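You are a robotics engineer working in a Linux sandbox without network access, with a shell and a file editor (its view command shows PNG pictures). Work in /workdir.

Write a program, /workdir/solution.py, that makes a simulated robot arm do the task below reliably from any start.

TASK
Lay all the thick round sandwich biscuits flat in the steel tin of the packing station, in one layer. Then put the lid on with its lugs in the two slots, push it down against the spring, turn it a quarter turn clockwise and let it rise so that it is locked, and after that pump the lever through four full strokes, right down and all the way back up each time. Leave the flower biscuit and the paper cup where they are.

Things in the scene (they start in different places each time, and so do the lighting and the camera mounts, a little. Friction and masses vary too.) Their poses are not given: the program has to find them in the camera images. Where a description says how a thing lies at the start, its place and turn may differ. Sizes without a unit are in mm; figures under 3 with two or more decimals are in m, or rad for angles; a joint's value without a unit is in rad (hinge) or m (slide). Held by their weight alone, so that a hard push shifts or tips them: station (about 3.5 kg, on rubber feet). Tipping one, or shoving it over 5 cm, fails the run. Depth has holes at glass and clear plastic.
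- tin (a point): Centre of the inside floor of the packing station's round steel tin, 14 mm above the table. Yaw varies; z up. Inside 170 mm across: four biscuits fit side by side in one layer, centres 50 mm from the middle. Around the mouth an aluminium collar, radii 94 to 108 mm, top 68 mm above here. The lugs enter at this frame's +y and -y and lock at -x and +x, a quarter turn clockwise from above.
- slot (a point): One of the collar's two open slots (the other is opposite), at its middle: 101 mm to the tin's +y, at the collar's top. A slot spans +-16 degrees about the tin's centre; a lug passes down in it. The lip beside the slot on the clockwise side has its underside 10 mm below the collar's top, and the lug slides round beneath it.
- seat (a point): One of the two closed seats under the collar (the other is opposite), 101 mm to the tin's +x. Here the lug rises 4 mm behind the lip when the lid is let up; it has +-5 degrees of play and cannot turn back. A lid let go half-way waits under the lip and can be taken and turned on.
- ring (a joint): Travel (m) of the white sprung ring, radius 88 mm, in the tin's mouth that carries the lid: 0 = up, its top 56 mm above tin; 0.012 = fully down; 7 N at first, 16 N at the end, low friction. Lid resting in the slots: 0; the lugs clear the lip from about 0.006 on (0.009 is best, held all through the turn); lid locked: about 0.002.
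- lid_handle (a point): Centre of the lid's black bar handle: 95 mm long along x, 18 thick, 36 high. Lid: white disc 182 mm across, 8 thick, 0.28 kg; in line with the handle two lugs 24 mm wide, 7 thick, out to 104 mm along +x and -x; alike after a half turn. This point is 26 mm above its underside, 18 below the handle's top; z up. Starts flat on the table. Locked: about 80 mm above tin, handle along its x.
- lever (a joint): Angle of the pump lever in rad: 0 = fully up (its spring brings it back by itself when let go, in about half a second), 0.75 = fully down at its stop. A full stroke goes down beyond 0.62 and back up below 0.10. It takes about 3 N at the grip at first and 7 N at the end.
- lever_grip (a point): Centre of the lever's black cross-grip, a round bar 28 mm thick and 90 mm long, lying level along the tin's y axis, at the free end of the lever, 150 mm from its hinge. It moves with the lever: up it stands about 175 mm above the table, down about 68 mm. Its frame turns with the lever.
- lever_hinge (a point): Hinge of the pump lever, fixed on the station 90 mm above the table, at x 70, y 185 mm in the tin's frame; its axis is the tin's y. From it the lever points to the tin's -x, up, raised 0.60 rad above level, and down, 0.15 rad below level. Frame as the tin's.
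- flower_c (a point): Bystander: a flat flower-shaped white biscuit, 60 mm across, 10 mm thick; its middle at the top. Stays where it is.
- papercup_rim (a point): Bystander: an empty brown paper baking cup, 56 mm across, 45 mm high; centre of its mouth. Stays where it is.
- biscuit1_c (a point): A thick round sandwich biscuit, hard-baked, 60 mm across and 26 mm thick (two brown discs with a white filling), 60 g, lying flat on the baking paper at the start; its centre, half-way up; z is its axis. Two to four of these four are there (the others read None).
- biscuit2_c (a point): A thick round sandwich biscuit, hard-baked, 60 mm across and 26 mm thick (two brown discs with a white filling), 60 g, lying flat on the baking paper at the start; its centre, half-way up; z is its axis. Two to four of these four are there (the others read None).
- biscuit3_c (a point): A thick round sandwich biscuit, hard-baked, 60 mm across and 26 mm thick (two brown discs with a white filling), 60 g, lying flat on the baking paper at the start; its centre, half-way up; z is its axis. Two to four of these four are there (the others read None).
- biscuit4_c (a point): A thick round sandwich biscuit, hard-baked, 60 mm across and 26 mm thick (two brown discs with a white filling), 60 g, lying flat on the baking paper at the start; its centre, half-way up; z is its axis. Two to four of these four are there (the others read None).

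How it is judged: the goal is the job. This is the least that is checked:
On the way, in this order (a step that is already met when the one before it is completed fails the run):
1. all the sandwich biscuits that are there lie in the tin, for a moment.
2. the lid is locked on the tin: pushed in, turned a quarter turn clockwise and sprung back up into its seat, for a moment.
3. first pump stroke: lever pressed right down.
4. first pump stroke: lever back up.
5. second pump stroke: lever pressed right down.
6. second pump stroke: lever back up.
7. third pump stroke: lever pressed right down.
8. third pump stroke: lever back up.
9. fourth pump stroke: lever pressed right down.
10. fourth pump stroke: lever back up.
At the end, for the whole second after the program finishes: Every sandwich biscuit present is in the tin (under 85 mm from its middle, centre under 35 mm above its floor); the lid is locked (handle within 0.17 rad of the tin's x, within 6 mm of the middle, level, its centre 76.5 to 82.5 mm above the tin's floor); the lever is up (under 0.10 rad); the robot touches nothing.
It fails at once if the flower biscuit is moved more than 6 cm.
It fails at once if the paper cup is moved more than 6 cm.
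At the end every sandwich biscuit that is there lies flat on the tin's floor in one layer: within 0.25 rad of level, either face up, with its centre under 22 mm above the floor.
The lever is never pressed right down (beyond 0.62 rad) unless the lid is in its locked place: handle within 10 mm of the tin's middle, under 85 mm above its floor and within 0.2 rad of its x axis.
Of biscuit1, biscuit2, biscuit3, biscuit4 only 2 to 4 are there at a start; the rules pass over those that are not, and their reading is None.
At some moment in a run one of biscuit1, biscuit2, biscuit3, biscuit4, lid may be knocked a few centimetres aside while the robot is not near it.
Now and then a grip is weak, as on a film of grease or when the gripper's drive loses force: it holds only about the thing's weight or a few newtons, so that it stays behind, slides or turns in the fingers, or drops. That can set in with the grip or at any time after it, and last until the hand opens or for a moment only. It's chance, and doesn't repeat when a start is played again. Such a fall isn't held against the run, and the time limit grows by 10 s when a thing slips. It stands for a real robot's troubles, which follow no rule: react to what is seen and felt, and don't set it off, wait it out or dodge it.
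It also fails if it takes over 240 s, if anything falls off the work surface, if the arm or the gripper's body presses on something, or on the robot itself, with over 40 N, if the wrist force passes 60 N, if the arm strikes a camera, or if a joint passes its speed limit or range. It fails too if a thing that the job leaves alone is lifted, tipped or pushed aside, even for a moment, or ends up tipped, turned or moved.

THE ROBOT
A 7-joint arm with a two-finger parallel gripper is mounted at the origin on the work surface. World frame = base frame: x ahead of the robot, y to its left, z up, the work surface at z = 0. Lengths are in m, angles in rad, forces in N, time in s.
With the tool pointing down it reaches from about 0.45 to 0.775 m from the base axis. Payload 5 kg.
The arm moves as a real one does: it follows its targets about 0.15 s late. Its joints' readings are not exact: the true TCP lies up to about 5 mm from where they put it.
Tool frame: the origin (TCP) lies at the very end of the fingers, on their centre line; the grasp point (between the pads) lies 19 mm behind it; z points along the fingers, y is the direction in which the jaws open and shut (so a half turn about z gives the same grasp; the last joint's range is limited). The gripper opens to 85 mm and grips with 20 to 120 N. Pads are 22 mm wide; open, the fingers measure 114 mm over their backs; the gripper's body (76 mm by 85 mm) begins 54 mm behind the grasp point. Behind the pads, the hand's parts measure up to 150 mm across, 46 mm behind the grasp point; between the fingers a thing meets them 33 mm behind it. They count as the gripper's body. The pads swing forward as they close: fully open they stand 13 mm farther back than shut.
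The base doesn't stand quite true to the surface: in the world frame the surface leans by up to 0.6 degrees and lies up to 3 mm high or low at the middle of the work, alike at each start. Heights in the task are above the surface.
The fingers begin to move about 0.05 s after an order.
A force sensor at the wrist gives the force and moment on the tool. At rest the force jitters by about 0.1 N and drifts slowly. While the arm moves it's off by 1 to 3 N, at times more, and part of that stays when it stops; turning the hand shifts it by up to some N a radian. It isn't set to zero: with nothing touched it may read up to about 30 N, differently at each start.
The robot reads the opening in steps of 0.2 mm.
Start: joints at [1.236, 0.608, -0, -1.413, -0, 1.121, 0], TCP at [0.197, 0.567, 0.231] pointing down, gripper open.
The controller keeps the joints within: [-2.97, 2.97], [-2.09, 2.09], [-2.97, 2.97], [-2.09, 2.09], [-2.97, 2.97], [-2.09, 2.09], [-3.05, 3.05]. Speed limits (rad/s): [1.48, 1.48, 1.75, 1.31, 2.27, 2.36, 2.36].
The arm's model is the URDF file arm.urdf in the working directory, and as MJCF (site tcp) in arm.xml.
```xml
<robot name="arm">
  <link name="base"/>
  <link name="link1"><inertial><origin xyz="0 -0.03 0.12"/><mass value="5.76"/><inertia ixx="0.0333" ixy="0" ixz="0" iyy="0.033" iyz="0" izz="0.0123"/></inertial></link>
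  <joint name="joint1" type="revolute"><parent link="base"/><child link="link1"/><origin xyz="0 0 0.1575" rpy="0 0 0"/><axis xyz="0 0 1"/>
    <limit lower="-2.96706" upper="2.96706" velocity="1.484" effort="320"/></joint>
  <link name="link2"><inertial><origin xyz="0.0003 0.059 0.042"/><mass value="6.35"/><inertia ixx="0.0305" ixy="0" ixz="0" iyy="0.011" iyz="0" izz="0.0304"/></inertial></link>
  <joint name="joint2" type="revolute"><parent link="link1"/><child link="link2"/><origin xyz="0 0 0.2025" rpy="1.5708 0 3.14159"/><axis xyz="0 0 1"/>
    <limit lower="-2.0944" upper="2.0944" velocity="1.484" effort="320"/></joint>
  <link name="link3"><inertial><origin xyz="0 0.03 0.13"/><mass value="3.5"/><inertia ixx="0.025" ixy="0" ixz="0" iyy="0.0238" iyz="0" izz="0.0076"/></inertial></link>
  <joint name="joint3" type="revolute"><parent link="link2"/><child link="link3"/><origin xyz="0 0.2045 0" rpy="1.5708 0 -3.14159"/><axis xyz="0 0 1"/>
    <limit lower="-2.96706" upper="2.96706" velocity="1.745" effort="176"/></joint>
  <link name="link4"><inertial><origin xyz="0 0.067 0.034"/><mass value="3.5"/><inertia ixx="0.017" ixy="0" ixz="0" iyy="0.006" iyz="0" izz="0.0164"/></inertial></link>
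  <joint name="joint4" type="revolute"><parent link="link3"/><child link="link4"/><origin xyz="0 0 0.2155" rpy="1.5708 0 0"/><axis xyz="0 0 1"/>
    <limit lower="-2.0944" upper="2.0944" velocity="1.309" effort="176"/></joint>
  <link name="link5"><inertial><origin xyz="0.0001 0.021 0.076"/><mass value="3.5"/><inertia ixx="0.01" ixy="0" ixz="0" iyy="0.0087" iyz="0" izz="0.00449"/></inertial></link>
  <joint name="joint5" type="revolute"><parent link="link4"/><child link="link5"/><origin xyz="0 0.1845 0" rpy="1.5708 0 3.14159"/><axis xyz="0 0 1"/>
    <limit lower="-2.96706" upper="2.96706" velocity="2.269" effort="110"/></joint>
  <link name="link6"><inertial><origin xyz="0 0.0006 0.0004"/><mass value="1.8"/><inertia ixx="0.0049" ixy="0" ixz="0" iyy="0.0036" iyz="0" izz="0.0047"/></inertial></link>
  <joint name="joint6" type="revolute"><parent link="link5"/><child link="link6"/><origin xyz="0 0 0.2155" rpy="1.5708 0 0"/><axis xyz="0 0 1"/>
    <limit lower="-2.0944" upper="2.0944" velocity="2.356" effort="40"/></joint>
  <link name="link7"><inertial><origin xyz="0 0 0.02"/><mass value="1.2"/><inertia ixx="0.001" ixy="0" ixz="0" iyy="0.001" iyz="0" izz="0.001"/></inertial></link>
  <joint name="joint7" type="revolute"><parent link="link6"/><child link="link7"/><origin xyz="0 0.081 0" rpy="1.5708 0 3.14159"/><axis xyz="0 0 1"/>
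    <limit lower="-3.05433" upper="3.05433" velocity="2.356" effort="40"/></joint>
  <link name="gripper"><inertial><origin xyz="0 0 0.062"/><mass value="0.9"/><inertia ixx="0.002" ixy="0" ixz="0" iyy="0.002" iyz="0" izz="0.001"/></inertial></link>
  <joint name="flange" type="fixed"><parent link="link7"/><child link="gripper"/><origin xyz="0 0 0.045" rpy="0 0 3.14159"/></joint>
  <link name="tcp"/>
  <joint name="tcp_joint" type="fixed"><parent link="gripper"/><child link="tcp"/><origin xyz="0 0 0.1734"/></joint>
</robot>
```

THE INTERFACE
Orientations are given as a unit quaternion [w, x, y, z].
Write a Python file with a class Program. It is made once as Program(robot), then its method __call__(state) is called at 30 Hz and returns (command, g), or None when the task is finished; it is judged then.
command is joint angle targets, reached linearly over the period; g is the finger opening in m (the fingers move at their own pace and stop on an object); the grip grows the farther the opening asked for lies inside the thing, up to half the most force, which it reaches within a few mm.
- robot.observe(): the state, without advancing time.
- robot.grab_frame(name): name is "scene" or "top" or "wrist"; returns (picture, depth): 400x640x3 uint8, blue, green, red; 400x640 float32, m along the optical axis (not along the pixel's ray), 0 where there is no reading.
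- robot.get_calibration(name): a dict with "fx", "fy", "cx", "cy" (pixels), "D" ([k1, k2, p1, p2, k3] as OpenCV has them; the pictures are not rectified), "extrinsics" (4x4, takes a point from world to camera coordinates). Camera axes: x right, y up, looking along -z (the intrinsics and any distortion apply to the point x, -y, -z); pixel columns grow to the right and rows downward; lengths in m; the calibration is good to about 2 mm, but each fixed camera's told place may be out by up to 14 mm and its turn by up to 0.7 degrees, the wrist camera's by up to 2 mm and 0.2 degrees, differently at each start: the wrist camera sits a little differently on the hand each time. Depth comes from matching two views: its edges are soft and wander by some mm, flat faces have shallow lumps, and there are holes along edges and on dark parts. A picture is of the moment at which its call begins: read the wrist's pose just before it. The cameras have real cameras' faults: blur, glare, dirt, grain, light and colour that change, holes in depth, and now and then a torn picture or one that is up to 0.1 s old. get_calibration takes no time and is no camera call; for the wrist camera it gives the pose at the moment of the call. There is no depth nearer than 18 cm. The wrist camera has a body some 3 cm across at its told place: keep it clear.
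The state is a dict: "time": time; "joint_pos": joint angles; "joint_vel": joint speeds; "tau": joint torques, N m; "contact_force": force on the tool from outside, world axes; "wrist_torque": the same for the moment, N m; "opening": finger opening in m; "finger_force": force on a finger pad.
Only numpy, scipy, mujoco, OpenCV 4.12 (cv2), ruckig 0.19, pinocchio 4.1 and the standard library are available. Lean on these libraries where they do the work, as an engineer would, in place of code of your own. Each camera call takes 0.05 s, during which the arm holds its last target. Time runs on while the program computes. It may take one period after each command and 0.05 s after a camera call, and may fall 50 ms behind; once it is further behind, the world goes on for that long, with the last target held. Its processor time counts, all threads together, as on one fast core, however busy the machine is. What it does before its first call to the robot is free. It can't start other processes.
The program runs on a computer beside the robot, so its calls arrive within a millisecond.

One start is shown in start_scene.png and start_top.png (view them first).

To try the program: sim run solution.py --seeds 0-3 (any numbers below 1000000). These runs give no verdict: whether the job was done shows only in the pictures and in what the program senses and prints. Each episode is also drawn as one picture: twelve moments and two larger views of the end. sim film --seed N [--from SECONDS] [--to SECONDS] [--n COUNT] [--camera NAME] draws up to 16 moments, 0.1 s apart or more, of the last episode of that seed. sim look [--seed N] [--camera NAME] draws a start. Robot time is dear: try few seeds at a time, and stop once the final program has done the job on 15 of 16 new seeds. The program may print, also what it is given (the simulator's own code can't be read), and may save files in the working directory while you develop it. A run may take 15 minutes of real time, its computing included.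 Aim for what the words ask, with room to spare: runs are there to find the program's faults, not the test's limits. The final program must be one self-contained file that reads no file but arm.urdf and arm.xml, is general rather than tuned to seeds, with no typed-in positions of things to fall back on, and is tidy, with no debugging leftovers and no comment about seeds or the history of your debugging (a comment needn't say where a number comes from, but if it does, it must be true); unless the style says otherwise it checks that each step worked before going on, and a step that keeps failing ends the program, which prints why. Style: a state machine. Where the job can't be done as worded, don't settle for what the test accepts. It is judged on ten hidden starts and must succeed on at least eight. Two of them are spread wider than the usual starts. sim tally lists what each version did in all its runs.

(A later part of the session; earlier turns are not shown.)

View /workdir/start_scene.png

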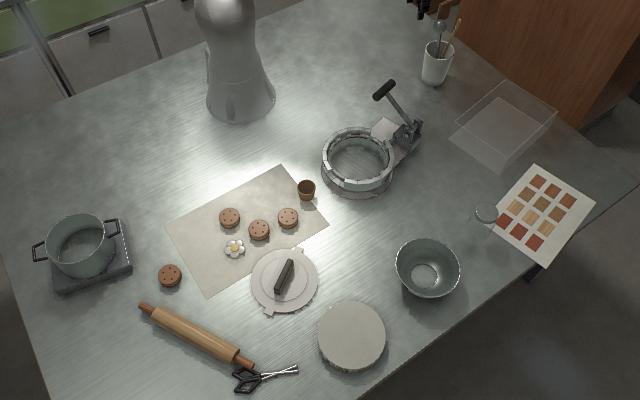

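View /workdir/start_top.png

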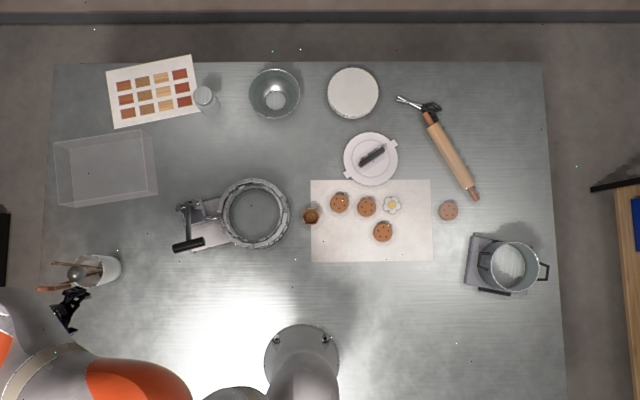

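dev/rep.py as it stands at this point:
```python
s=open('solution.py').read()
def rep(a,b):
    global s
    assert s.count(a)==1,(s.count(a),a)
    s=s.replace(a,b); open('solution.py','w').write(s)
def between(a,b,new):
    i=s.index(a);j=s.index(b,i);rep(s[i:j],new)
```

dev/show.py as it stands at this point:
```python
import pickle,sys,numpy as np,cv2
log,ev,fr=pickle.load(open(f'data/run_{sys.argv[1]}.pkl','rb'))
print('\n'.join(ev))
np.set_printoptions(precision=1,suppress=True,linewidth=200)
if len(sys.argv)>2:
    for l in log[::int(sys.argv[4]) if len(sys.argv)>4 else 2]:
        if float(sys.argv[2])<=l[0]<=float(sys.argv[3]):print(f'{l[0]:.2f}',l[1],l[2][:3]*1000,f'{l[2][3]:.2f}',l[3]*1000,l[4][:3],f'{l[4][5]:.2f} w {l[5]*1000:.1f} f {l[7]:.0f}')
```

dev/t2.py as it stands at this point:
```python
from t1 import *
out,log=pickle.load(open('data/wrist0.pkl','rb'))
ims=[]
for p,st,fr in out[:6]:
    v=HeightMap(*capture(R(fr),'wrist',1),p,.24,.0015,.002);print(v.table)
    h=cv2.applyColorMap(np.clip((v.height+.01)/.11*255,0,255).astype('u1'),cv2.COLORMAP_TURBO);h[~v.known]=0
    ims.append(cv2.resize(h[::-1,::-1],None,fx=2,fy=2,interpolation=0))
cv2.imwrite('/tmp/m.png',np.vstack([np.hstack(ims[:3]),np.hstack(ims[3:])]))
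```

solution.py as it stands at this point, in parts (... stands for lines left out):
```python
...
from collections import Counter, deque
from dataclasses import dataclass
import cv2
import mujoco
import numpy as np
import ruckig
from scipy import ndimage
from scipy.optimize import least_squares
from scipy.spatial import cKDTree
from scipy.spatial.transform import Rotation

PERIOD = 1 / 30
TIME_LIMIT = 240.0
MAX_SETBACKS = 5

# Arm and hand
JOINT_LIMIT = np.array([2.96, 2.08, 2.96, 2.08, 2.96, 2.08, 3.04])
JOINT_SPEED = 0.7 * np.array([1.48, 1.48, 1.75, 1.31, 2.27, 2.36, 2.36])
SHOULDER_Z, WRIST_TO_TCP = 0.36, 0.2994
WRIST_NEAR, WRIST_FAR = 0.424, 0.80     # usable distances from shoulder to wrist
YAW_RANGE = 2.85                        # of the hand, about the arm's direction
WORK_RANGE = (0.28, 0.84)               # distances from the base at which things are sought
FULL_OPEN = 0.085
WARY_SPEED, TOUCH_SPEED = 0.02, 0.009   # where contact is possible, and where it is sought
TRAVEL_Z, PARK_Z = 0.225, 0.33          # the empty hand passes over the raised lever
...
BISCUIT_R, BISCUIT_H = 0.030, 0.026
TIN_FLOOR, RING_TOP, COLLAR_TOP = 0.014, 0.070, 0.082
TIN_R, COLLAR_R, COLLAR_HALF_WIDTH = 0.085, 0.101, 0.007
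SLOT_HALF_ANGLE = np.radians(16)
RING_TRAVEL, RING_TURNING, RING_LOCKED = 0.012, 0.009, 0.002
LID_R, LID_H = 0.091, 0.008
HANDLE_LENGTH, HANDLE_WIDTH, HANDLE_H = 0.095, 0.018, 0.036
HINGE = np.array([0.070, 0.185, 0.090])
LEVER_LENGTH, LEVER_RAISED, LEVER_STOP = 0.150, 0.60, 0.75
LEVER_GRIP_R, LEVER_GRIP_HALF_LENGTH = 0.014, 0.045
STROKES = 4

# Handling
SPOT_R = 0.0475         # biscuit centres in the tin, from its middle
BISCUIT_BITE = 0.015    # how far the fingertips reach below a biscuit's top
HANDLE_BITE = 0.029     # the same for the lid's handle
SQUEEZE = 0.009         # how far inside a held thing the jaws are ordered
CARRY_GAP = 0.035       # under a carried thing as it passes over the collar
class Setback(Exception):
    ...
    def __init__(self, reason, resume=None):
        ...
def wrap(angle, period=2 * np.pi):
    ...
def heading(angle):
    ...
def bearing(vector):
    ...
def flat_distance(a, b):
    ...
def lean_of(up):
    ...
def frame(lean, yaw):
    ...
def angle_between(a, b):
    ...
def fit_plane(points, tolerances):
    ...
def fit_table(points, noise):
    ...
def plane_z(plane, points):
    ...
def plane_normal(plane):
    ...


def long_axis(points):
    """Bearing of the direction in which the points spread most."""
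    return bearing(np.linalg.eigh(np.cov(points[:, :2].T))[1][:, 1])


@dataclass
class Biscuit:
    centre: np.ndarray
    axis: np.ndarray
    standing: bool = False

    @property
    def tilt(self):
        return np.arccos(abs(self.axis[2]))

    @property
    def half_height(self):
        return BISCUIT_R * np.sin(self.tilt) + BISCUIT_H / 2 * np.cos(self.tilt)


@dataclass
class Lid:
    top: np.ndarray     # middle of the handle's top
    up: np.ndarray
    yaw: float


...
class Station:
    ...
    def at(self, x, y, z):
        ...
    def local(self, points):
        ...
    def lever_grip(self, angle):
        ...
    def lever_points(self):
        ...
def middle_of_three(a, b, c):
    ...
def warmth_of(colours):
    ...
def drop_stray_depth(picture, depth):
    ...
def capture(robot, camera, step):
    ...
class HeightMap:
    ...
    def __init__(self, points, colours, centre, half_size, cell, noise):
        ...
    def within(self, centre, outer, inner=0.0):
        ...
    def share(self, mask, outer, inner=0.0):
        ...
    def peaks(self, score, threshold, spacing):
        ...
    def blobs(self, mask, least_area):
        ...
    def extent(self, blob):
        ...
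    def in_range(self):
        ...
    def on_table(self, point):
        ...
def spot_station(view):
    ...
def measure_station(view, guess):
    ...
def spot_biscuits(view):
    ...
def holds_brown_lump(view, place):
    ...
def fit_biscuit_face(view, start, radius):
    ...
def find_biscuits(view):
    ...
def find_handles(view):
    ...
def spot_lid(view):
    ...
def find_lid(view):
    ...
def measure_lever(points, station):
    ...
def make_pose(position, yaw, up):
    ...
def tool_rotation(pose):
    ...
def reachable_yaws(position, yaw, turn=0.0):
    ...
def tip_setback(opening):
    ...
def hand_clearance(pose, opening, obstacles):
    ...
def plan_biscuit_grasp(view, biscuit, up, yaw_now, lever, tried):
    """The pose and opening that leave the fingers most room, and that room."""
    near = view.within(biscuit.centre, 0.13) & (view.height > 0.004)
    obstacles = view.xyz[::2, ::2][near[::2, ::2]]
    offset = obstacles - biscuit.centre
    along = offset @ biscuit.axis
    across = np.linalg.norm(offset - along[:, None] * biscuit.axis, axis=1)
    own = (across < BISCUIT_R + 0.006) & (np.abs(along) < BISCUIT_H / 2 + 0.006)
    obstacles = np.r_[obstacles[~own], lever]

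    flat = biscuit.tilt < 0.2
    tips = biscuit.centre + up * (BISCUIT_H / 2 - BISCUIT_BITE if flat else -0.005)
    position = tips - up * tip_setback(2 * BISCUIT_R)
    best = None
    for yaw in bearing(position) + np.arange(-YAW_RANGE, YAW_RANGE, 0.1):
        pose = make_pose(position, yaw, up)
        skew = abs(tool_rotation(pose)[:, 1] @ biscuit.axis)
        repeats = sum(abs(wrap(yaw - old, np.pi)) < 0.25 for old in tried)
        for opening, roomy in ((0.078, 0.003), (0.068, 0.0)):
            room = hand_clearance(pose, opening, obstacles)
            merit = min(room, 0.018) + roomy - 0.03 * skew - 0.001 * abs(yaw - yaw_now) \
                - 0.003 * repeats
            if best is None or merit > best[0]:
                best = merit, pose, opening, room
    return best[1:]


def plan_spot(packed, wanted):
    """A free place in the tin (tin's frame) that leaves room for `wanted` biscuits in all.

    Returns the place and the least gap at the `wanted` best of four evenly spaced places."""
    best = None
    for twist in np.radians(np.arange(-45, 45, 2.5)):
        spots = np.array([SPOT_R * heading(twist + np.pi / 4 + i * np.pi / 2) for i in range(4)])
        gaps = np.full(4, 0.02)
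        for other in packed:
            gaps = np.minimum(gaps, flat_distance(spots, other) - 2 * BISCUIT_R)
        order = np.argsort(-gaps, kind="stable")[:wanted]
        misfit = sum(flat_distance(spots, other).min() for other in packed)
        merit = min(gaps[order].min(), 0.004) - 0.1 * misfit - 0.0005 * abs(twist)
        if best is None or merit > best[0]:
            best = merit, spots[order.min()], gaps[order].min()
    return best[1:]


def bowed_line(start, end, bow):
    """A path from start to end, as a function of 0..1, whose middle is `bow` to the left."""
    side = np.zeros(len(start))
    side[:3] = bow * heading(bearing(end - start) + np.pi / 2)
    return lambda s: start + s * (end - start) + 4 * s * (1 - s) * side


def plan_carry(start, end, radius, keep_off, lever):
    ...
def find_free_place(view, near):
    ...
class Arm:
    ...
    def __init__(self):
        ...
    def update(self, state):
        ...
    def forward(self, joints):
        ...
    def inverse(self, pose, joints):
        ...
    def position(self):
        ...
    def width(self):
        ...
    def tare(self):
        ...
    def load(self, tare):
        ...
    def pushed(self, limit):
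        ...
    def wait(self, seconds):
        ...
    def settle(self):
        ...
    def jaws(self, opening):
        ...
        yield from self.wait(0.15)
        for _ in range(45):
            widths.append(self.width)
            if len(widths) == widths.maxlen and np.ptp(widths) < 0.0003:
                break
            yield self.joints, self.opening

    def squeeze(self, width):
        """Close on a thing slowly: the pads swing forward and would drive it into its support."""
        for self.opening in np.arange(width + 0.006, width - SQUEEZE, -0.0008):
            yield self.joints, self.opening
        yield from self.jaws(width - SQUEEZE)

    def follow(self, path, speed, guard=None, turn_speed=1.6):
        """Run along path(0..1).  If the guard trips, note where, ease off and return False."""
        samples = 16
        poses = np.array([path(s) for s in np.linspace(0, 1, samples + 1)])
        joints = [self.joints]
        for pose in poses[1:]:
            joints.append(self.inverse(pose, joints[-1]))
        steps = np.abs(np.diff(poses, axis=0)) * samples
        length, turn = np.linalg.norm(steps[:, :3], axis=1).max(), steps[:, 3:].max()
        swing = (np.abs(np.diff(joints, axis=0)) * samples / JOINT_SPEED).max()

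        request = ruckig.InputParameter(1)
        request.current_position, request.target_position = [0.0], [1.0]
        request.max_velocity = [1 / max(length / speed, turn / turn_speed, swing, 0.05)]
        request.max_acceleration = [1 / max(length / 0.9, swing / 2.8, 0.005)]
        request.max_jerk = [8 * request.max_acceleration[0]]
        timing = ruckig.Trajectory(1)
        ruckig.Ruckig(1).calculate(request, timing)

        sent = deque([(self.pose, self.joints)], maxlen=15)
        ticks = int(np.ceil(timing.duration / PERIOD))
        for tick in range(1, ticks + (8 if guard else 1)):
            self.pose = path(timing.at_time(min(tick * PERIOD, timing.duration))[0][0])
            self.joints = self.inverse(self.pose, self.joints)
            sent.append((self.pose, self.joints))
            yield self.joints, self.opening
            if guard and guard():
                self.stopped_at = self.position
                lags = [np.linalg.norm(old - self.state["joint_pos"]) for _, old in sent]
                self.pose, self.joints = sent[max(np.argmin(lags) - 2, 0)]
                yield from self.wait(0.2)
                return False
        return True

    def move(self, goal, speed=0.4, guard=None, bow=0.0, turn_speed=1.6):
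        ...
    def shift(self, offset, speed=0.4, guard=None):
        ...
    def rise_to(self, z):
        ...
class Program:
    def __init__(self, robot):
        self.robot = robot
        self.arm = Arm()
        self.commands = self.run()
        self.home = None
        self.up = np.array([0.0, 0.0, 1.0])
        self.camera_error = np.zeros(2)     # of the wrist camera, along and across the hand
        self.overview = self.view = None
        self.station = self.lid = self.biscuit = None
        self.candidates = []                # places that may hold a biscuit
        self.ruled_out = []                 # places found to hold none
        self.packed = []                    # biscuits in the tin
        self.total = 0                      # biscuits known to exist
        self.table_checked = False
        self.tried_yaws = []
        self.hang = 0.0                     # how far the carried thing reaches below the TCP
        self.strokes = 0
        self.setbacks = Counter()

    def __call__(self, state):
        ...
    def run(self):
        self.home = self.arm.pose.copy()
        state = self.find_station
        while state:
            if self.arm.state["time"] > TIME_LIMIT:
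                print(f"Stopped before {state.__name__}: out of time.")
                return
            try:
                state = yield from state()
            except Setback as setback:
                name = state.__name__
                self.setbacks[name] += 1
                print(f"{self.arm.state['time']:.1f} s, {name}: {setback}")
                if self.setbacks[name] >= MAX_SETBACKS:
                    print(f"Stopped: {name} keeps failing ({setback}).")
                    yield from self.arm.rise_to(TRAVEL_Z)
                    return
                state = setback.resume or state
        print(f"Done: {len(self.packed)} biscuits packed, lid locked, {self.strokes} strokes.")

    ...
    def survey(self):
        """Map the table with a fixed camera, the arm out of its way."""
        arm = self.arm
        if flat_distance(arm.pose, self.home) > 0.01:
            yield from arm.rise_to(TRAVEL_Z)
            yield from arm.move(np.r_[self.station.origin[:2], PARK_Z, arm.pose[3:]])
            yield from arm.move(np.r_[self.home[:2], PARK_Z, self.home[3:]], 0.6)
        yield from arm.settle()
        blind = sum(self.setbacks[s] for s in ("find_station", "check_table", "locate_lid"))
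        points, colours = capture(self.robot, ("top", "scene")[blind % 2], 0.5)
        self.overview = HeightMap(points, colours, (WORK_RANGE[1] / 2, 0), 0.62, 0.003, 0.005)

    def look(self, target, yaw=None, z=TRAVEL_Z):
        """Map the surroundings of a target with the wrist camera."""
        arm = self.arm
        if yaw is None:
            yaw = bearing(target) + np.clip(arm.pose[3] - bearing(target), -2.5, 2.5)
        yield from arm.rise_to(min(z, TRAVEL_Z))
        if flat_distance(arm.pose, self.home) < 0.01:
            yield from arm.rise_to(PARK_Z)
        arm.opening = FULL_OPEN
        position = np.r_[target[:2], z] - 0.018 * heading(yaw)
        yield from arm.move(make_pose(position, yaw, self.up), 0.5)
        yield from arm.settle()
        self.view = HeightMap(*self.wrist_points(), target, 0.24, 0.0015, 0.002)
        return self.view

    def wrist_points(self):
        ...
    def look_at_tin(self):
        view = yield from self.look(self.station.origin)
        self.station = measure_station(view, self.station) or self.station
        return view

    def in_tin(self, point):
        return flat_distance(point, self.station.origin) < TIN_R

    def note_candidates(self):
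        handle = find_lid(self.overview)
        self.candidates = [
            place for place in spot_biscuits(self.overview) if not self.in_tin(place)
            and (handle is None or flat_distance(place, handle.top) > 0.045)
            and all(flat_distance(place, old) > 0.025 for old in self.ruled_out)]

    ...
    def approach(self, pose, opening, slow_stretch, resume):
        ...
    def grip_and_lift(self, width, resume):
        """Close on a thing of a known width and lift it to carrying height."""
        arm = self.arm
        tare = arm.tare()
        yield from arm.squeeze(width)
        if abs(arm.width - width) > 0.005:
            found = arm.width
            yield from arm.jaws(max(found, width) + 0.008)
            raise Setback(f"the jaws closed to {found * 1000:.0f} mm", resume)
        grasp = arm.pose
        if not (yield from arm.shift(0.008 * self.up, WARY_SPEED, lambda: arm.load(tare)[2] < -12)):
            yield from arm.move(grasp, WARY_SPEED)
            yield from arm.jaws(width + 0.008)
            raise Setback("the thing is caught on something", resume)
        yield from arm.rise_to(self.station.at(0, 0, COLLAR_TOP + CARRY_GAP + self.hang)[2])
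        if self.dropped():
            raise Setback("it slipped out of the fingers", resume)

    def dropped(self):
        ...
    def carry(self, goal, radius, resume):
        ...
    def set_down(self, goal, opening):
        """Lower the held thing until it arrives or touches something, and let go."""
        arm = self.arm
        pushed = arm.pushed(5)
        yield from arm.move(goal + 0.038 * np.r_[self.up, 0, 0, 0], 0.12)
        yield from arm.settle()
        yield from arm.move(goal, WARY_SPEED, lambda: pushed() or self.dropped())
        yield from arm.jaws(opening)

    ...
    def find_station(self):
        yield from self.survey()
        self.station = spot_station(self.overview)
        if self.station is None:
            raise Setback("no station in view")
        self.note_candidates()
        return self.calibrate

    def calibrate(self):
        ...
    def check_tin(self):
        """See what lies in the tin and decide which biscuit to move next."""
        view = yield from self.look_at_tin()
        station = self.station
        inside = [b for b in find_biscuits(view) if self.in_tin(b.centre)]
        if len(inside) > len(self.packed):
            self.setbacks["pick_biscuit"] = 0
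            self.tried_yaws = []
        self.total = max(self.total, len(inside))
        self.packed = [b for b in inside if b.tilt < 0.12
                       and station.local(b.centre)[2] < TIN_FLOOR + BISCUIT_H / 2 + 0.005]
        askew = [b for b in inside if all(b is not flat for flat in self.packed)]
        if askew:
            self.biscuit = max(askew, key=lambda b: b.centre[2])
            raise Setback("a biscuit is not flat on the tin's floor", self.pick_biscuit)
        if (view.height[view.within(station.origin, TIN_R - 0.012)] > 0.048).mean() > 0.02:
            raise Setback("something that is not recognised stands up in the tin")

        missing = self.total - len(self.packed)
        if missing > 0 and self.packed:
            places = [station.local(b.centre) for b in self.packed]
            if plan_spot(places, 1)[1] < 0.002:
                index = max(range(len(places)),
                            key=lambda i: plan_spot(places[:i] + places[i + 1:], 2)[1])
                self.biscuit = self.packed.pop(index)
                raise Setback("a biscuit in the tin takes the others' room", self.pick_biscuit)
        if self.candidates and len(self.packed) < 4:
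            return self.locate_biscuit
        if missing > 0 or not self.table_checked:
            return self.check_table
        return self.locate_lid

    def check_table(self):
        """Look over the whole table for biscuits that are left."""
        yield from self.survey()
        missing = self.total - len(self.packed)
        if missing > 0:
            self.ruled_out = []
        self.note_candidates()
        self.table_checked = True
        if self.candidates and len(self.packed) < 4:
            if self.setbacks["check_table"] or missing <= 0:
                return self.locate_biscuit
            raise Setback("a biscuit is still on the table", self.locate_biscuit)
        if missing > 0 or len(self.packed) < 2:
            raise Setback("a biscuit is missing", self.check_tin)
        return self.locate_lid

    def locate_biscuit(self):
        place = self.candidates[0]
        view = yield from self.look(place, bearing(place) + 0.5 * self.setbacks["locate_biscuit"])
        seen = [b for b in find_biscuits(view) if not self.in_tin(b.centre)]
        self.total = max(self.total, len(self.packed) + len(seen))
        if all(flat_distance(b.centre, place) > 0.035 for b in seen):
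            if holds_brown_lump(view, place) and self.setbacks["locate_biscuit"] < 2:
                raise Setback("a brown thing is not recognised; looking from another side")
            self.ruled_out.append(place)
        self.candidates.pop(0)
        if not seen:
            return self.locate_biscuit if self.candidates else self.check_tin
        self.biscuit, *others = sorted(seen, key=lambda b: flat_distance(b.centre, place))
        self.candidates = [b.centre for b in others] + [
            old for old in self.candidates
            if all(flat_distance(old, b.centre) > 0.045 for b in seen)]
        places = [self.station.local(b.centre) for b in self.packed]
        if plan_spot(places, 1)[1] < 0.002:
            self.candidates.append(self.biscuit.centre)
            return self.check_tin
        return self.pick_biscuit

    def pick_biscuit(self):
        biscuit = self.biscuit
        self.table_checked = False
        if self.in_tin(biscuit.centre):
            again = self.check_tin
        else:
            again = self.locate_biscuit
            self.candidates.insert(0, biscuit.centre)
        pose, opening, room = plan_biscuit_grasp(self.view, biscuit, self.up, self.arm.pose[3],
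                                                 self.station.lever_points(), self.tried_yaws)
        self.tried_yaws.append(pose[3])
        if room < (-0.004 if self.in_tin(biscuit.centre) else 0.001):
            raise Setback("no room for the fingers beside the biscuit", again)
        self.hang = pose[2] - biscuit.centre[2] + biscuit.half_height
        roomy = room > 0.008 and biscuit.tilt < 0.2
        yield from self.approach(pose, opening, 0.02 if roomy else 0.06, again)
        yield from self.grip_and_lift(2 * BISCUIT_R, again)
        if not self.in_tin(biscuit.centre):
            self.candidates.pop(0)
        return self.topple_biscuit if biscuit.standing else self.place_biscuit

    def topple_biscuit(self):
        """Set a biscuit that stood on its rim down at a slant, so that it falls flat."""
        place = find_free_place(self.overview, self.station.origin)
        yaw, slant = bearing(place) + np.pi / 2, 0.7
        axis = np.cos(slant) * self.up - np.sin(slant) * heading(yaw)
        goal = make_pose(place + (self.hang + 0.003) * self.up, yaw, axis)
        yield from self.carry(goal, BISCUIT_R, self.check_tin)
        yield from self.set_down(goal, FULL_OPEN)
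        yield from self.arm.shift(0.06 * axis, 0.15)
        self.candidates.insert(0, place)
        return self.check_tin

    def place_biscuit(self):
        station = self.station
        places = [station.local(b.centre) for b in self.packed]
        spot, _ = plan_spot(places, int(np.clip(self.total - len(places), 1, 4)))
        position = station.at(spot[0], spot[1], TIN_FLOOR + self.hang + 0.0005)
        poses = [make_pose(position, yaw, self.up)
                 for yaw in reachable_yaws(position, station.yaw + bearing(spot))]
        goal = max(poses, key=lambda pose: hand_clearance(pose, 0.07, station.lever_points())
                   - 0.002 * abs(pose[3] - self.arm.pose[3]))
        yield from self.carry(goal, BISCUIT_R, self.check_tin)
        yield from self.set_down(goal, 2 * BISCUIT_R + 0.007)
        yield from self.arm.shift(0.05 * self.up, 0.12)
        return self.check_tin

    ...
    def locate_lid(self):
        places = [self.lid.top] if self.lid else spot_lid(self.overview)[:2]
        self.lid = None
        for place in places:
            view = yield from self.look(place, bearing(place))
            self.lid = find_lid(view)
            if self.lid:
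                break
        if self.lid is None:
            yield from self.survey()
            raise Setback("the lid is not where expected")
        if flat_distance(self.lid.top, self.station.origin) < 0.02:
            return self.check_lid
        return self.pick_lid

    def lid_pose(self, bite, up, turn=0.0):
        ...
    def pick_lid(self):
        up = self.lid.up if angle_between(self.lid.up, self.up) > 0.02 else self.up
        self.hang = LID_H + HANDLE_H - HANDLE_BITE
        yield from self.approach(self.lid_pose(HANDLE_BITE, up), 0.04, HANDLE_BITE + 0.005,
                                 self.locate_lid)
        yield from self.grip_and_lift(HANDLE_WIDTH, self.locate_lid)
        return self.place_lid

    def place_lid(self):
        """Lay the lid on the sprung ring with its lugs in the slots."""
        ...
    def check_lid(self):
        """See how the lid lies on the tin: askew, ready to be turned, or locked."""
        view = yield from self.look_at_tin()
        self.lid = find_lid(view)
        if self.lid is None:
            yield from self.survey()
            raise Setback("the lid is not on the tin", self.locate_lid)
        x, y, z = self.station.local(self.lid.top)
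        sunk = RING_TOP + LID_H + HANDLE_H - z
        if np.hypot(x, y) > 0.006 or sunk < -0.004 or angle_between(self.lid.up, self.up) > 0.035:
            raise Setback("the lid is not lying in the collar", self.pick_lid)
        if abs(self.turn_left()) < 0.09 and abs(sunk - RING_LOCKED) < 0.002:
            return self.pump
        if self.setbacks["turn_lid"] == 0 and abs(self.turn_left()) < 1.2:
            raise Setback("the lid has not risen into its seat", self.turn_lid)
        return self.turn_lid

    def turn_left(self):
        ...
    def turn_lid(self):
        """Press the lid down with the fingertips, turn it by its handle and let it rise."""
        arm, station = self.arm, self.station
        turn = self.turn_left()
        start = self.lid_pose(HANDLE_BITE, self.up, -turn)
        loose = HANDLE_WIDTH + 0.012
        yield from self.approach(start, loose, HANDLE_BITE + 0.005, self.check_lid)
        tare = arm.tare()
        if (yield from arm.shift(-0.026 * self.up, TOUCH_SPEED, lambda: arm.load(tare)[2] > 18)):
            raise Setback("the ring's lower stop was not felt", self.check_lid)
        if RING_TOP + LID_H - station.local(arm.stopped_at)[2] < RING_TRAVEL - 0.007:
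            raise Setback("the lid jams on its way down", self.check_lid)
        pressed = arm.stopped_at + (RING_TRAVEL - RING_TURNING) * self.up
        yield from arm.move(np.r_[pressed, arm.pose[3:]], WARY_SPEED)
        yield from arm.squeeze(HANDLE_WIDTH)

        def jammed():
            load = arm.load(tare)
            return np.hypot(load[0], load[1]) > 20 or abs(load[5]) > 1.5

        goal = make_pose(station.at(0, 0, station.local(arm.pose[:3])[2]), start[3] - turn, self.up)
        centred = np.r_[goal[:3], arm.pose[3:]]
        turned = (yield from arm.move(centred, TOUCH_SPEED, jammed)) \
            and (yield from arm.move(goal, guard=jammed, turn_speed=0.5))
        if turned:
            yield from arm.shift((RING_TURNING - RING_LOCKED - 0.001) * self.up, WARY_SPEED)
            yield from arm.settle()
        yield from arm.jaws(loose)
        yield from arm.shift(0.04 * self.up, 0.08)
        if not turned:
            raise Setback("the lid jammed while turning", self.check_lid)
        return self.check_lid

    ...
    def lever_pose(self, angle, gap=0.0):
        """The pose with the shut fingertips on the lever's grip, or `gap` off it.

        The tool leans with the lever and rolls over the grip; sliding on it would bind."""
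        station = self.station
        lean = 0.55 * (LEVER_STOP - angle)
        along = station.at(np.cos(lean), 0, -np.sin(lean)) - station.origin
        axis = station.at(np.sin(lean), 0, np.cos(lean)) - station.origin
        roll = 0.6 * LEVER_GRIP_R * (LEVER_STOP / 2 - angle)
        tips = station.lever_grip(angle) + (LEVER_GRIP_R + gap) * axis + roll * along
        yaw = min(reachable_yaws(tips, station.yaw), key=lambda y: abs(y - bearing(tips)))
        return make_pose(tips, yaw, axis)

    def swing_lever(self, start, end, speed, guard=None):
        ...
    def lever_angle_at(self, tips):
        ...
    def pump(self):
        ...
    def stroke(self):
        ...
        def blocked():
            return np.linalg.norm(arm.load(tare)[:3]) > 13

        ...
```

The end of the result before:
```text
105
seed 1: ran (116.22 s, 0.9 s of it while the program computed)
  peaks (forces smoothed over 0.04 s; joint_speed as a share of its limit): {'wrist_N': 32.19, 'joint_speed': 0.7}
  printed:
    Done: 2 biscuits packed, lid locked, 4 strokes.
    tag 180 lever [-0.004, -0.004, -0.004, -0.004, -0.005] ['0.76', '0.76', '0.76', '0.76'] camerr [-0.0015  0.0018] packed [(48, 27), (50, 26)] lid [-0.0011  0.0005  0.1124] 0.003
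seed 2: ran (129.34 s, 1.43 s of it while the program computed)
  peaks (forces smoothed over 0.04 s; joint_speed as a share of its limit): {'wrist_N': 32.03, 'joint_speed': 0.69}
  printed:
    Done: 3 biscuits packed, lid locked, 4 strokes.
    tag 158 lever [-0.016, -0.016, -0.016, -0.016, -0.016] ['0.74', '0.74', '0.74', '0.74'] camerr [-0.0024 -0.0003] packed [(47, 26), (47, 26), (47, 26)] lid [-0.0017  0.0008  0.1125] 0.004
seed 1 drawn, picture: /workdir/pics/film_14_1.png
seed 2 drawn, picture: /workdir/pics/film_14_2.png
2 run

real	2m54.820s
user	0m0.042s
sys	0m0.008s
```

```bash
cd /workdir; python dev/show.py 158; cat > dev/plot.py <<'E'
import pickle,sys,numpy as np,cv2
log,ev,fr=pickle.load(open(f'data/run_{sys.argv[1]}.pkl','rb'))
t=np.array([l[0] for l in log]);F=np.array([l[4] for l in log]);F=F-F[0];z=np.array([l[3][2] for l in log]);w=np.array([l[5] for l in log])
rows=[]
for t0 in np.arange(0,t[-1],50):
    im=np.full((400,1800,3),255,'u1');X=((t-t0)*36).astype(int)
    for k in range(-10,40,10):cv2.line(im,(0,300-k*7),(1800,300-k*7),(220,220,220));cv2.putText(im,str(k),(0,300-k*7),0,.4,0)
    for y,c in((F[:,0],(0,0,255)),(F[:,1],(0,160,0)),(F[:,2],(255,0,0)),(F[:,5]*20,(255,0,255)),(z*100,(0,0,0)),(w*100,(0,160,255))):cv2.polylines(im,[np.c_[X,300-y*7].astype('i4')],False,c)
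    for i,e in enumerate(ev):cv2.putText(im,' '.join(e.split()[:2]),(int((float(e.split()[0])-t0)*36),15+15*(i%2)),0,.4,0)
    rows.append(im)
cv2.imwrite('/tmp/m.png',np.vstack(rows))
E
python dev/plot.py 158
```

View /tmp/m.png

View /workdir/pics/film_14_2.png

```text
0.0 find_station 
0.1 calibrate  st [0.5148 0.1432 0.0014] -0.227
6.9 check_tin [] total 0 cand 3 st [0.5149 0.143  0.0015] -0.234
7.7 locate_biscuit Biscuit(centre=array([ 0.3461, -0.2759,  0.011 ]), axis=array([-0.0111, -0.0181,  0.9998]), standing=False)
9.9 pick_biscuit 
16.0 place_biscuit 
23.2 check_tin [array([0.033 , 0.0345, 0.0269])] total 3 cand 2 st [0.5151 0.1434 0.0014] -0.237
25.3 locate_biscuit Biscuit(centre=array([ 0.4632, -0.1032,  0.0118]), axis=array([-0.0023, -0.0265,  0.9996]), standing=False)
27.1 pick_biscuit 
33.2 place_biscuit 
39.1 check_tin [array([-0.0342, -0.0331,  0.0267]), array([0.0328, 0.035 , 0.0269])] total 3 cand 1 st [0.5151 0.1432 0.0013] -0.241
40.9 locate_biscuit Biscuit(centre=array([ 0.5431, -0.1836,  0.011 ]), axis=array([ 0.0068, -0.0215,  0.9997]), standing=False)
42.8 pick_biscuit 
48.9 place_biscuit 
55.3 check_tin [array([-0.0334, -0.0339,  0.0267]), array([0.0334, 0.0346, 0.0266]), array([ 0.0333, -0.034 ,  0.0269])] total 3 cand 0 st [0.515  0.1431 0.0014] -0.244
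57.3 check_table 
60.7 locate_biscuit Biscuit(centre=array([ 0.5431, -0.1836,  0.011 ]), axis=array([ 0.0068, -0.0215,  0.9997]), standing=False)
64.5 check_tin [array([-0.0339, -0.0336,  0.0267]), array([ 0.0333, -0.034 ,  0.0269]), array([0.0329, 0.0345, 0.0267])] total 3 cand 0 st [0.5149 0.1433 0.0014] -0.241
66.4 locate_lid [ 0.1841 -0.1492  0.0446] tilt 0.002 left 1.068
68.3 pick_lid 
75.5 place_lid 
81.1 check_lid [-0.0009  0.0004  0.1145] tilt 0.004 left 1.579 st [0.5149 0.1433 0.0014] -0.241
82.8 turn_lid 
96.1 check_lid [-0.0017  0.0008  0.1125] tilt 0.003 left 0.004 st [0.515  0.1432 0.0014] -0.237
97.7 pump 
99.8 stroke reached 0.74
105.5 pump 
106.8 stroke reached 0.74
112.5 pump 
113.8 stroke reached 0.74
119.5 pump 
120.9 stroke reached 0.74
126.5 pump
```

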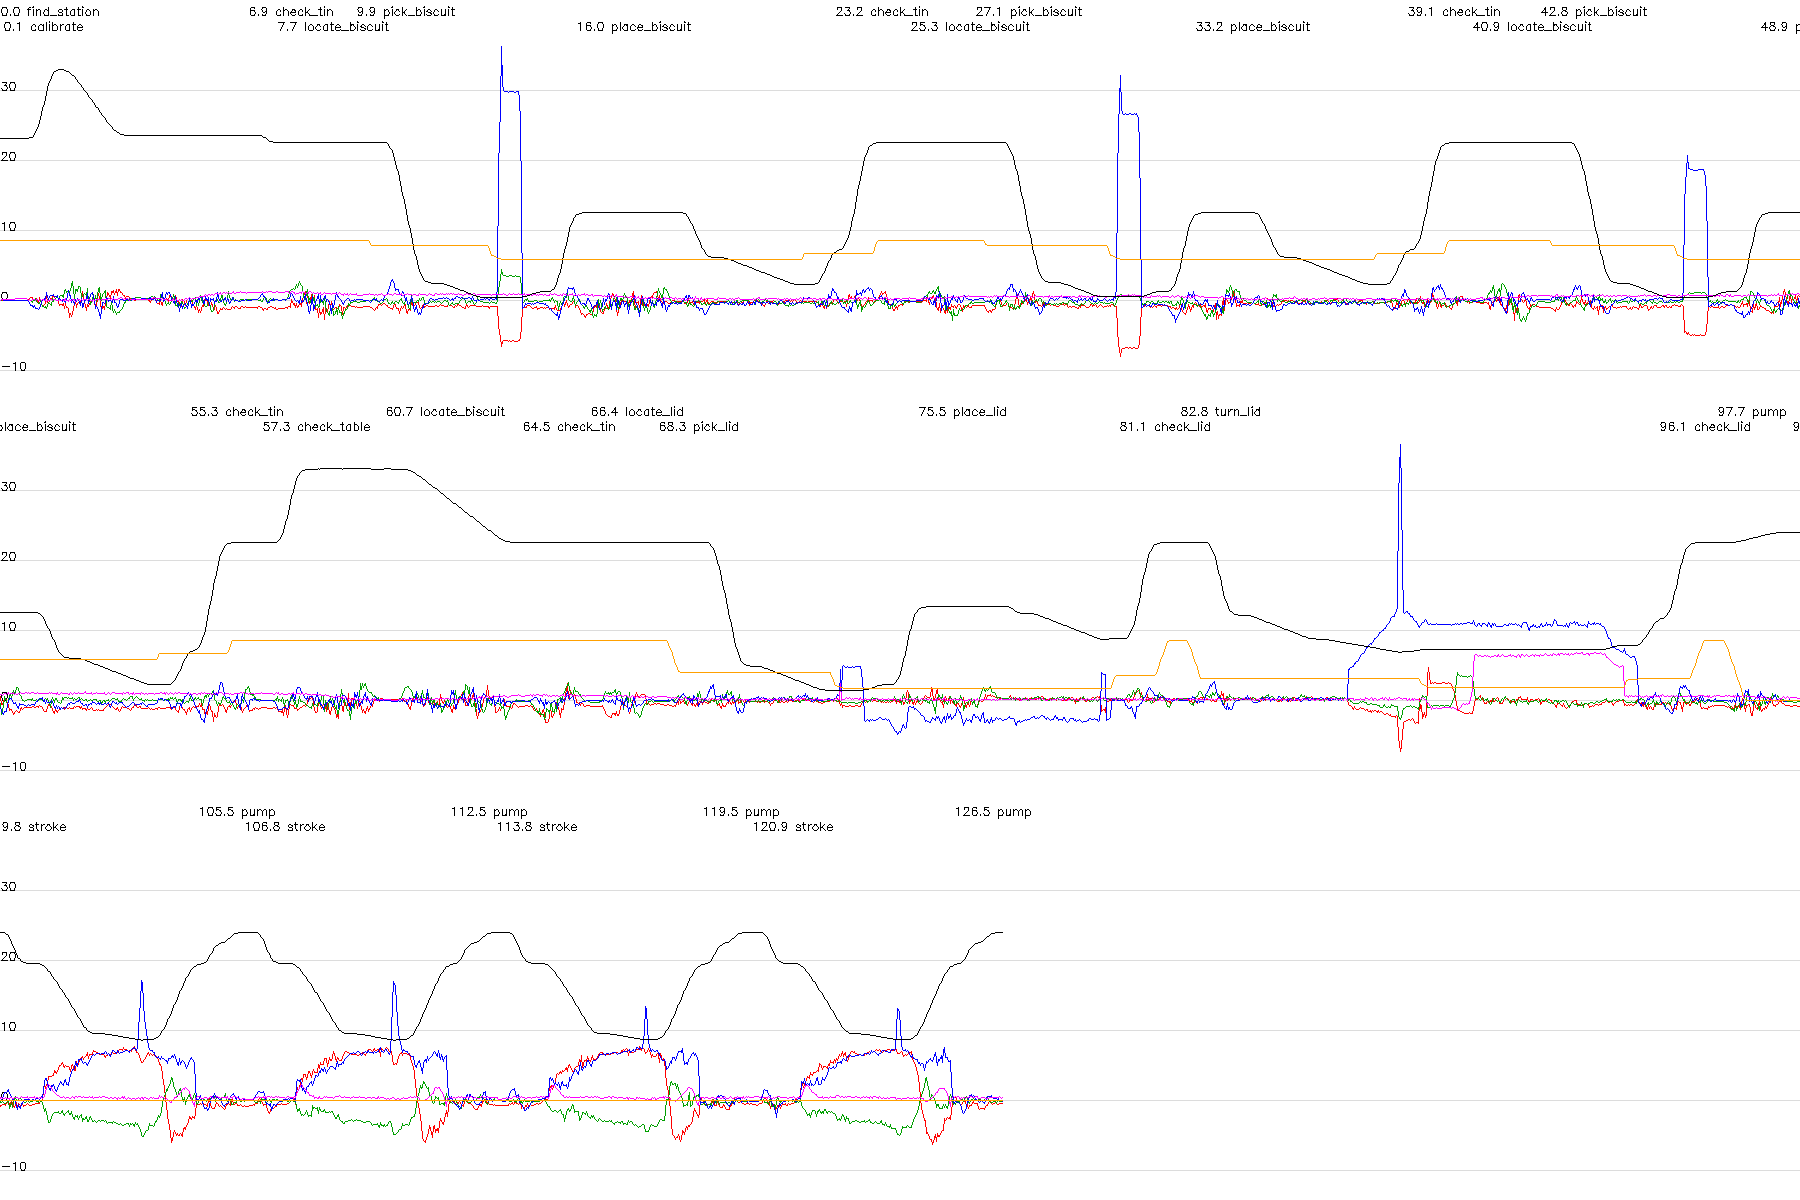

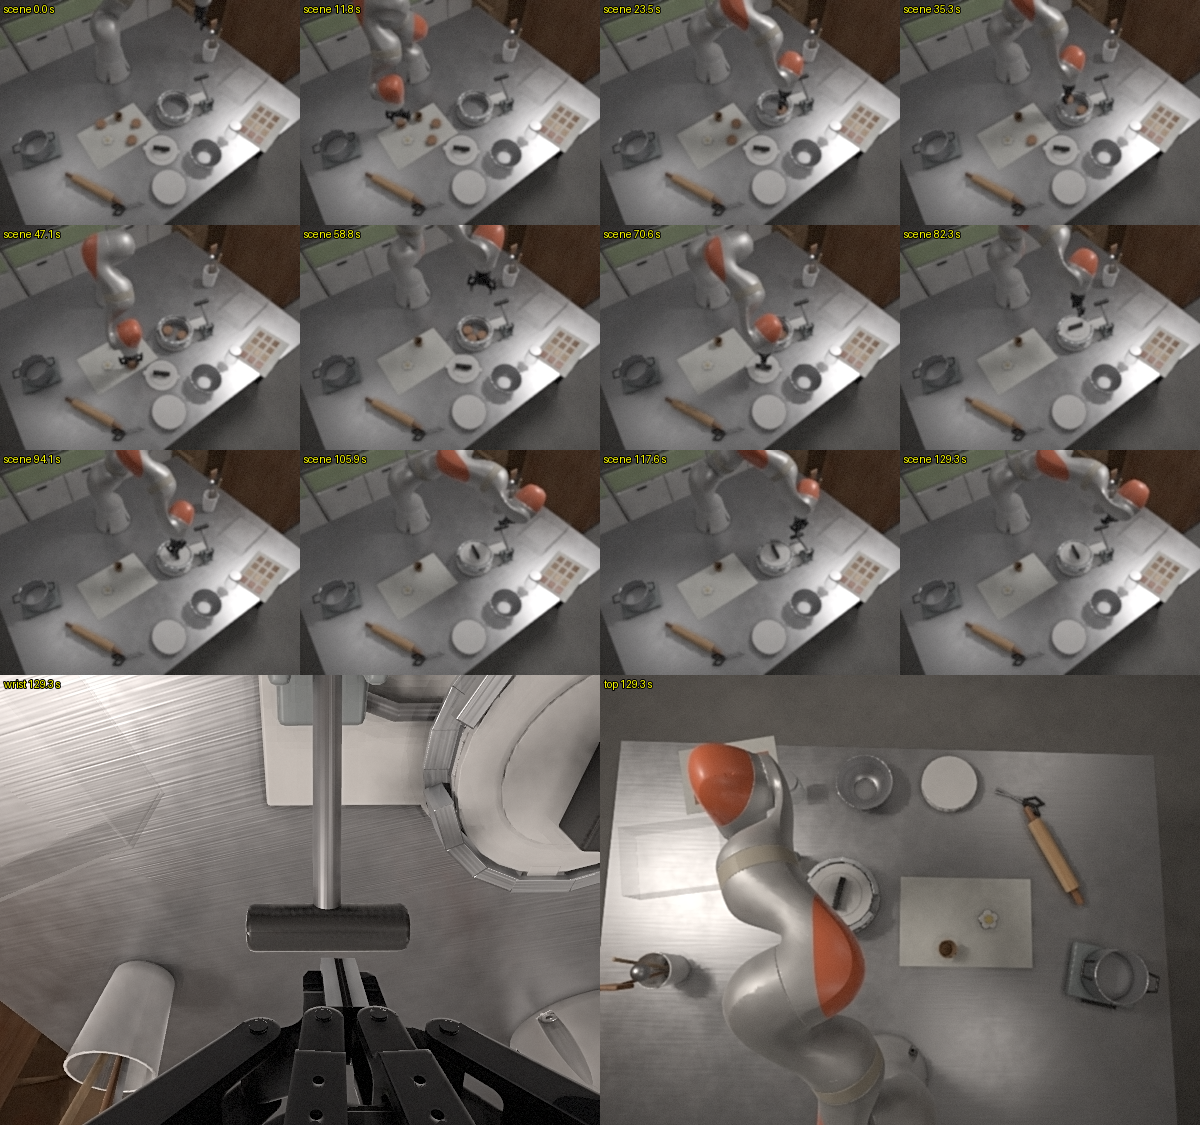

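```bash
cd /workdir; cat > dev/p5.py <<'E'
from rep import *
rep("TIME_LIMIT = 240.0\n","")
rep("MAX_SETBACKS = 5","MAX_SETBACKS = 6")
between('            if self.arm.state["time"] > TIME','            try:','')
between("    def squeeze(","    def follow(",'''    def squeeze(self, width, lift=0.0):
        """Close slowly on a thing.  The pads swing forward; `lift` keeps that off its support."""
        start = self.pose
        for self.opening in np.arange(width + 0.006, width - SQUEEZE, -0.0008):
            progress = max((width + 0.002 - self.opening) / (SQUEEZE + 0.002), 0)
            self.pose = start + (0, 0, lift * progress, 0, 0, 0)
            self.joints = self.inverse(self.pose, self.joints)
            yield self.joints, self.opening
        yield from self.jaws(width - SQUEEZE)

''')
rep('''        tare = arm.tare()
        yield from arm.squeeze(width)
''','''        tare, grasp = arm.tare(), arm.pose
        yield from arm.squeeze(width, 0.003)
''')
rep("        grasp = arm.pose\n","")
rep("arm.shift(0.008 * self.up","arm.shift(0.005 * self.up")
rep("arm.move(goal + 0.038 * np.r_[self.up, 0, 0, 0], 0.12)","arm.move(goal + 0.038 * np.r_[self.up, 0, 0, 0], 0.1, arm.pushed(7))")
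# grasp search with leans
between("    flat = biscuit.tilt < 0.2","def plan_spot",'''    bite = BISCUIT_BITE - BISCUIT_H / 2 if biscuit.tilt < 0.2 else 0.005
    best = None
    for lean in (0.0, 0.2, -0.2):
        for yaw in bearing(biscuit.centre) + np.arange(-YAW_RANGE, YAW_RANGE, 0.1):
            axis = np.cos(lean) * up + np.sin(lean) * heading(yaw)
            position = biscuit.centre - (bite + tip_setback(2 * BISCUIT_R)) * axis
            pose = make_pose(position, yaw, axis)
            skew = abs(tool_rotation(pose)[:, 1] @ biscuit.axis)
            repeats = sum(abs(wrap(yaw - old, np.pi)) < 0.25 for old in tried)
            for opening, bonus in ((0.078, 0.003), (0.068, 0.0)):
                room = hand_clearance(pose, opening, obstacles)
                merit = min(room, 0.018) + bonus - 0.03 * skew - 0.02 * abs(lean) \\
                    - 0.001 * abs(yaw - yaw_now) - 0.003 * repeats
                if best is None or merit > best[0]:
                    best = merit, pose, opening, room
        if best[3] > 0.004:
            break
    return best[1:]


''')
between("    @property\n    def half_height","@dataclass\nclass Lid",'''    def reach_along(self, direction):
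        """How far the biscuit extends from its centre in a direction."""
        cosine = min(abs(self.axis @ direction), 1.0)
        return BISCUIT_R * np.sqrt(1 - cosine ** 2) + BISCUIT_H / 2 * cosine


''')
rep("        self.hang = pose[2] - biscuit.centre[2] + biscuit.half_height\n",'''        down = tool_rotation(pose)[:, 2]
        self.hang = (biscuit.centre - pose[:3]) @ down + biscuit.reach_along(down)
''')
rep("(self.hang + 0.003) * self.up","(self.hang + 0.004) * self.up")
between('''        order = np.argsort(-gaps''','def bowed_line','''        tightest = np.sort(gaps)[-wanted]
        misfit = sum(flat_distance(spots, other).min() for other in packed)
        merit = min(tightest, 0.004) + min(gaps.max(), 0.004) - 0.1 * misfit - 0.0005 * abs(twist)
        if best is None or merit > best[0]:
            best = merit, spots[gaps.argmax()], tightest
    return best[1:]


''')
# overview cameras
between('        blind = sum(','        self.overview = HeightMap','''        points, colours = capture(self.robot, self.cameras[0], 0.5)
''')
rep("        self.home = None\n",'''        self.home = None
        self.cameras = deque(["top", "scene"])  # the other is tried when a thing is not found
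''')
rep('''            raise Setback("no station in view")''','''            self.cameras.rotate()
            raise Setback("no station in view")''')
between('''            if self.setbacks["check_table"] or''','''            raise Setback("a biscuit is missing"''','''            if missing > 0:
                raise Setback("a biscuit is still on the table", self.locate_biscuit)
            return self.locate_biscuit
        if missing > 0 or len(self.packed) < 2:
            self.cameras.rotate()
''')
rep("self.total = max(self.total, len(self.packed) + len(seen))","self.total = max(self.total, min(len(self.packed) + len(seen), MOST_BISCUITS))")
rep("STROKES = 4","FEWEST_BISCUITS, MOST_BISCUITS, STROKES = 2, 4, 4")
import rep as R
R.s=R.s.replace("len(self.packed) < 4","len(self.packed) < MOST_BISCUITS").replace("len(self.packed) < 2","len(self.packed) < FEWEST_BISCUITS").replace("len(places), 1, 4)","len(places), 1, MOST_BISCUITS)")
rep('''        places = [self.station.local(b.centre) for b in self.packed]
        if plan_spot(places, 1)[1] < 0.002:
            self.candidates.append(self.biscuit.centre)
            return self.check_tin
        return self.pick_biscuit
''','''        if flat_distance(self.biscuit.centre, place) > 0.04:
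            self.candidates.insert(0, self.biscuit.centre)
            return self.locate_biscuit
        if self.tin_is_crowded():
            self.candidates.append(self.biscuit.centre)
            return self.check_tin
        return self.pick_biscuit
''')
between('''        if missing > 0 and self.packed:''','''        if self.candidates and len''','''        if missing > 0 and self.tin_is_crowded():
            places = self.places()
            index = max(range(len(places)),
                        key=lambda i: plan_spot(places[:i] + places[i + 1:], 2)[1])
            self.biscuit = self.packed.pop(index)
            raise Setback("a biscuit in the tin takes the others' room", self.pick_biscuit)
''')
rep('''    def note_candidates(''','''    def places(self):
        return [self.station.local(biscuit.centre) for biscuit in self.packed]

    def tin_is_crowded(self):
        return plan_spot(self.places(), 1)[1] < 0.001

    def note_candidates(''')
rep('''        places = [station.local(b.centre) for b in self.packed]
        spot, _ = plan_spot(places, int(np.clip(self.total - len(places), 1, MOST_BISCUITS)))''','''        spot, _ = plan_spot(self.places(), max(self.total - len(self.packed), 1))''')
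rep("self.total = max(self.total, len(inside))","self.total = max(self.total, min(len(inside), MOST_BISCUITS))")
# lid
between("        places = [self.lid.top]","        if flat_distance(self.lid.top, self.station",'''        if self.lid is None and self.lid_lost:
            yield from self.survey()
        places = [self.lid.top] if self.lid else spot_lid(self.overview)[:2]
        from_overview, self.lid, self.lid_lost = self.lid is None, None, True
        for place in places:
            view = yield from self.look(place, bearing(place))
            self.lid = find_lid(view)
            if self.lid:
                break
        else:
            if from_overview:
                self.cameras.rotate()
            raise Setback("the lid is not where expected")
        if flat_distance(self.lid.top, place) > 0.03:
            return self.locate_lid
''')
rep("        self.table_checked = False\n        self.tried","        self.table_checked = self.lid_lost = self.lid_turned = False\n        self.tried")
rep('''        yield from self.grip_and_lift(HANDLE_WIDTH, self.locate_lid)
''','''        yield from self.grip_and_lift(HANDLE_WIDTH, self.locate_lid)
        if up is not self.up:
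            yield from self.arm.shift(LID_R * np.sin(angle_between(up, self.up)) * self.up)
            yield from self.arm.move(make_pose(self.arm.pose[:3], self.arm.pose[3], self.up))
''')
rep('''            yield from self.survey()
            raise Setback("the lid is not on the tin"''','''            raise Setback("the lid is not on the tin"''')
between('''        if abs(self.turn_left()) < 0.09''','''            raise Setback("the lid has not risen''','''        if abs(self.turn_left()) < 0.09 and abs(sunk - RING_LOCKED) < 0.0022:
            return self.pump
        if self.lid_turned:
            self.lid_turned = False
''')
between("        if turned:","        if not turned:",'''        yield from arm.settle()
        yield from arm.jaws(max(arm.width, HANDLE_WIDTH) + 0.012)
        yield from arm.shift(RING_TRAVEL * self.up, WARY_SPEED)
        yield from arm.shift(0.03 * self.up, 0.1)
        self.lid_turned = turned
''')
rep('''        loose = HANDLE_WIDTH + 0.012
        yield from self.approach(start, loose, HANDLE_BITE + 0.005, self.check_lid)''','''        yield from self.approach(start, HANDLE_WIDTH + 0.012, HANDLE_BITE + 0.005, self.check_lid)''')
rep("roll = 0.6 *","roll = 0.5 *")
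rep("            return np.linalg.norm(arm.load(tare)[:3]) > 13","            force = arm.load(tare)[:3]\n            return force[2] > 13 or np.linalg.norm(force) > 20")
E
python dev/p5.py; cat > dev/inject.py <<'E'

_Q=Program
class Program(_Q):
    """Opens the jaws briefly at chosen moments, to exercise the recoveries."""
    def __call__(s,st):
        c=super().__call__(st)
        if c is None: return c
        n=sum(s.cur in e for e in s.ev)
        s.hold=getattr(s,'hold',0)-1
        for f in list(FAULTS):
            if s.cur==f[0] and n==f[1] and (flat_distance(s.arm.position,s.station.origin)<f[2] if f[0]!='turn_lid' else s.arm.opening<.01 and abs(s.arm.pose[3]-s.log[-2][2][3])>.01 and abs(s.arm.pose[3]-s.log[-30][2][3])>f[2]):
                FAULTS.remove(f);s.hold=f[3];s.w=st['opening']+(.008 if f[0]!='turn_lid' else .015);print('inject',f,round(st['time'],1))
        return (c[0],s.w) if s.hold>0 else c
E
mk(){ (cat solution.py dev/suffix.py dev/inject.py; echo "FAULTS=$2") > dev/$1.py; }
mk ia "[('place_biscuit',0,.105,8),('place_biscuit',2,.07,8),('place_lid',0,.17,10)]"
mk ib "[('place_biscuit',1,.14,8),('place_biscuit',3,.09,8),('place_lid',0,.04,10),('turn_lid',0,.45,200)]"
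(sim run dev/ia.py --seeds 4-4 > /tmp/a.txt; sim run dev/ib.py --seeds 7-7 >/tmp/b.txt); cat /tmp/a.txt /tmp/b.txt
```

```text
seed 4: stopped at 93.77 s: the force at the wrist passed 60 N (93.77 s, 1.57 s of it while the program computed)
  peaks (forces smoothed over 0.04 s; joint_speed as a share of its limit): {'wrist_N': 60.31, 'joint_speed': 0.7}
  printed:
    inject ('place_biscuit', 0, 0.105, 8) 18.2
    19.0 s, place_biscuit: it fell on the way
    inject ('place_biscuit', 2, 0.07, 8) 48.8
    49.7 s, place_biscuit: it fell on the way
    inject ('place_lid', 0, 0.17, 10) 71.6
    72.8 s, place_lid: it fell on the way
    84.1 s, pick_lid: the thing is caught on something
seed 4 drawn, picture: /workdir/pics/film_15_4.png
1 run
seed 7: ran (176.01 s, 2.06 s of it while the program computed)
  peaks (forces smoothed over 0.04 s; joint_speed as a share of its limit): {'wrist_N': 36.13, 'joint_speed': 0.7}
  printed:
    inject ('place_biscuit', 1, 0.14, 8) 35.9
    36.8 s, place_biscuit: it fell on the way
    38.7 s, check_tin: a biscuit in the tin takes the others' room
    inject ('place_biscuit', 3, 0.09, 8) 62.2
    62.9 s, place_biscuit: it fell on the way
    inject ('place_lid', 0, 0.04, 10) 90.2
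    90.8 s, place_lid: it fell on the way
    93.8 s, locate_lid: the lid is not where expected
    101.9 s, check_lid: the lid is not lying in the collar
    inject ('turn_lid', 0, 0.45, 200) 124.2
    130.2 s, check_lid: the lid has not risen into its seat
    Done: 3 biscuits packed, lid locked, 4 strokes.
    tag 81 lever [-0.002, -0.002, -0.002, -0.001, -0.002] ['0.77', '0.77', '0.77', '0.77'] camerr [-0.0005  0.0008] packed [(54, 27), (29, 27), (54, 27)] lid [-0.0017  0.001   0.1123] 0.018
seed 7 drawn, picture: /workdir/pics/film_16_7.png
1 run
```

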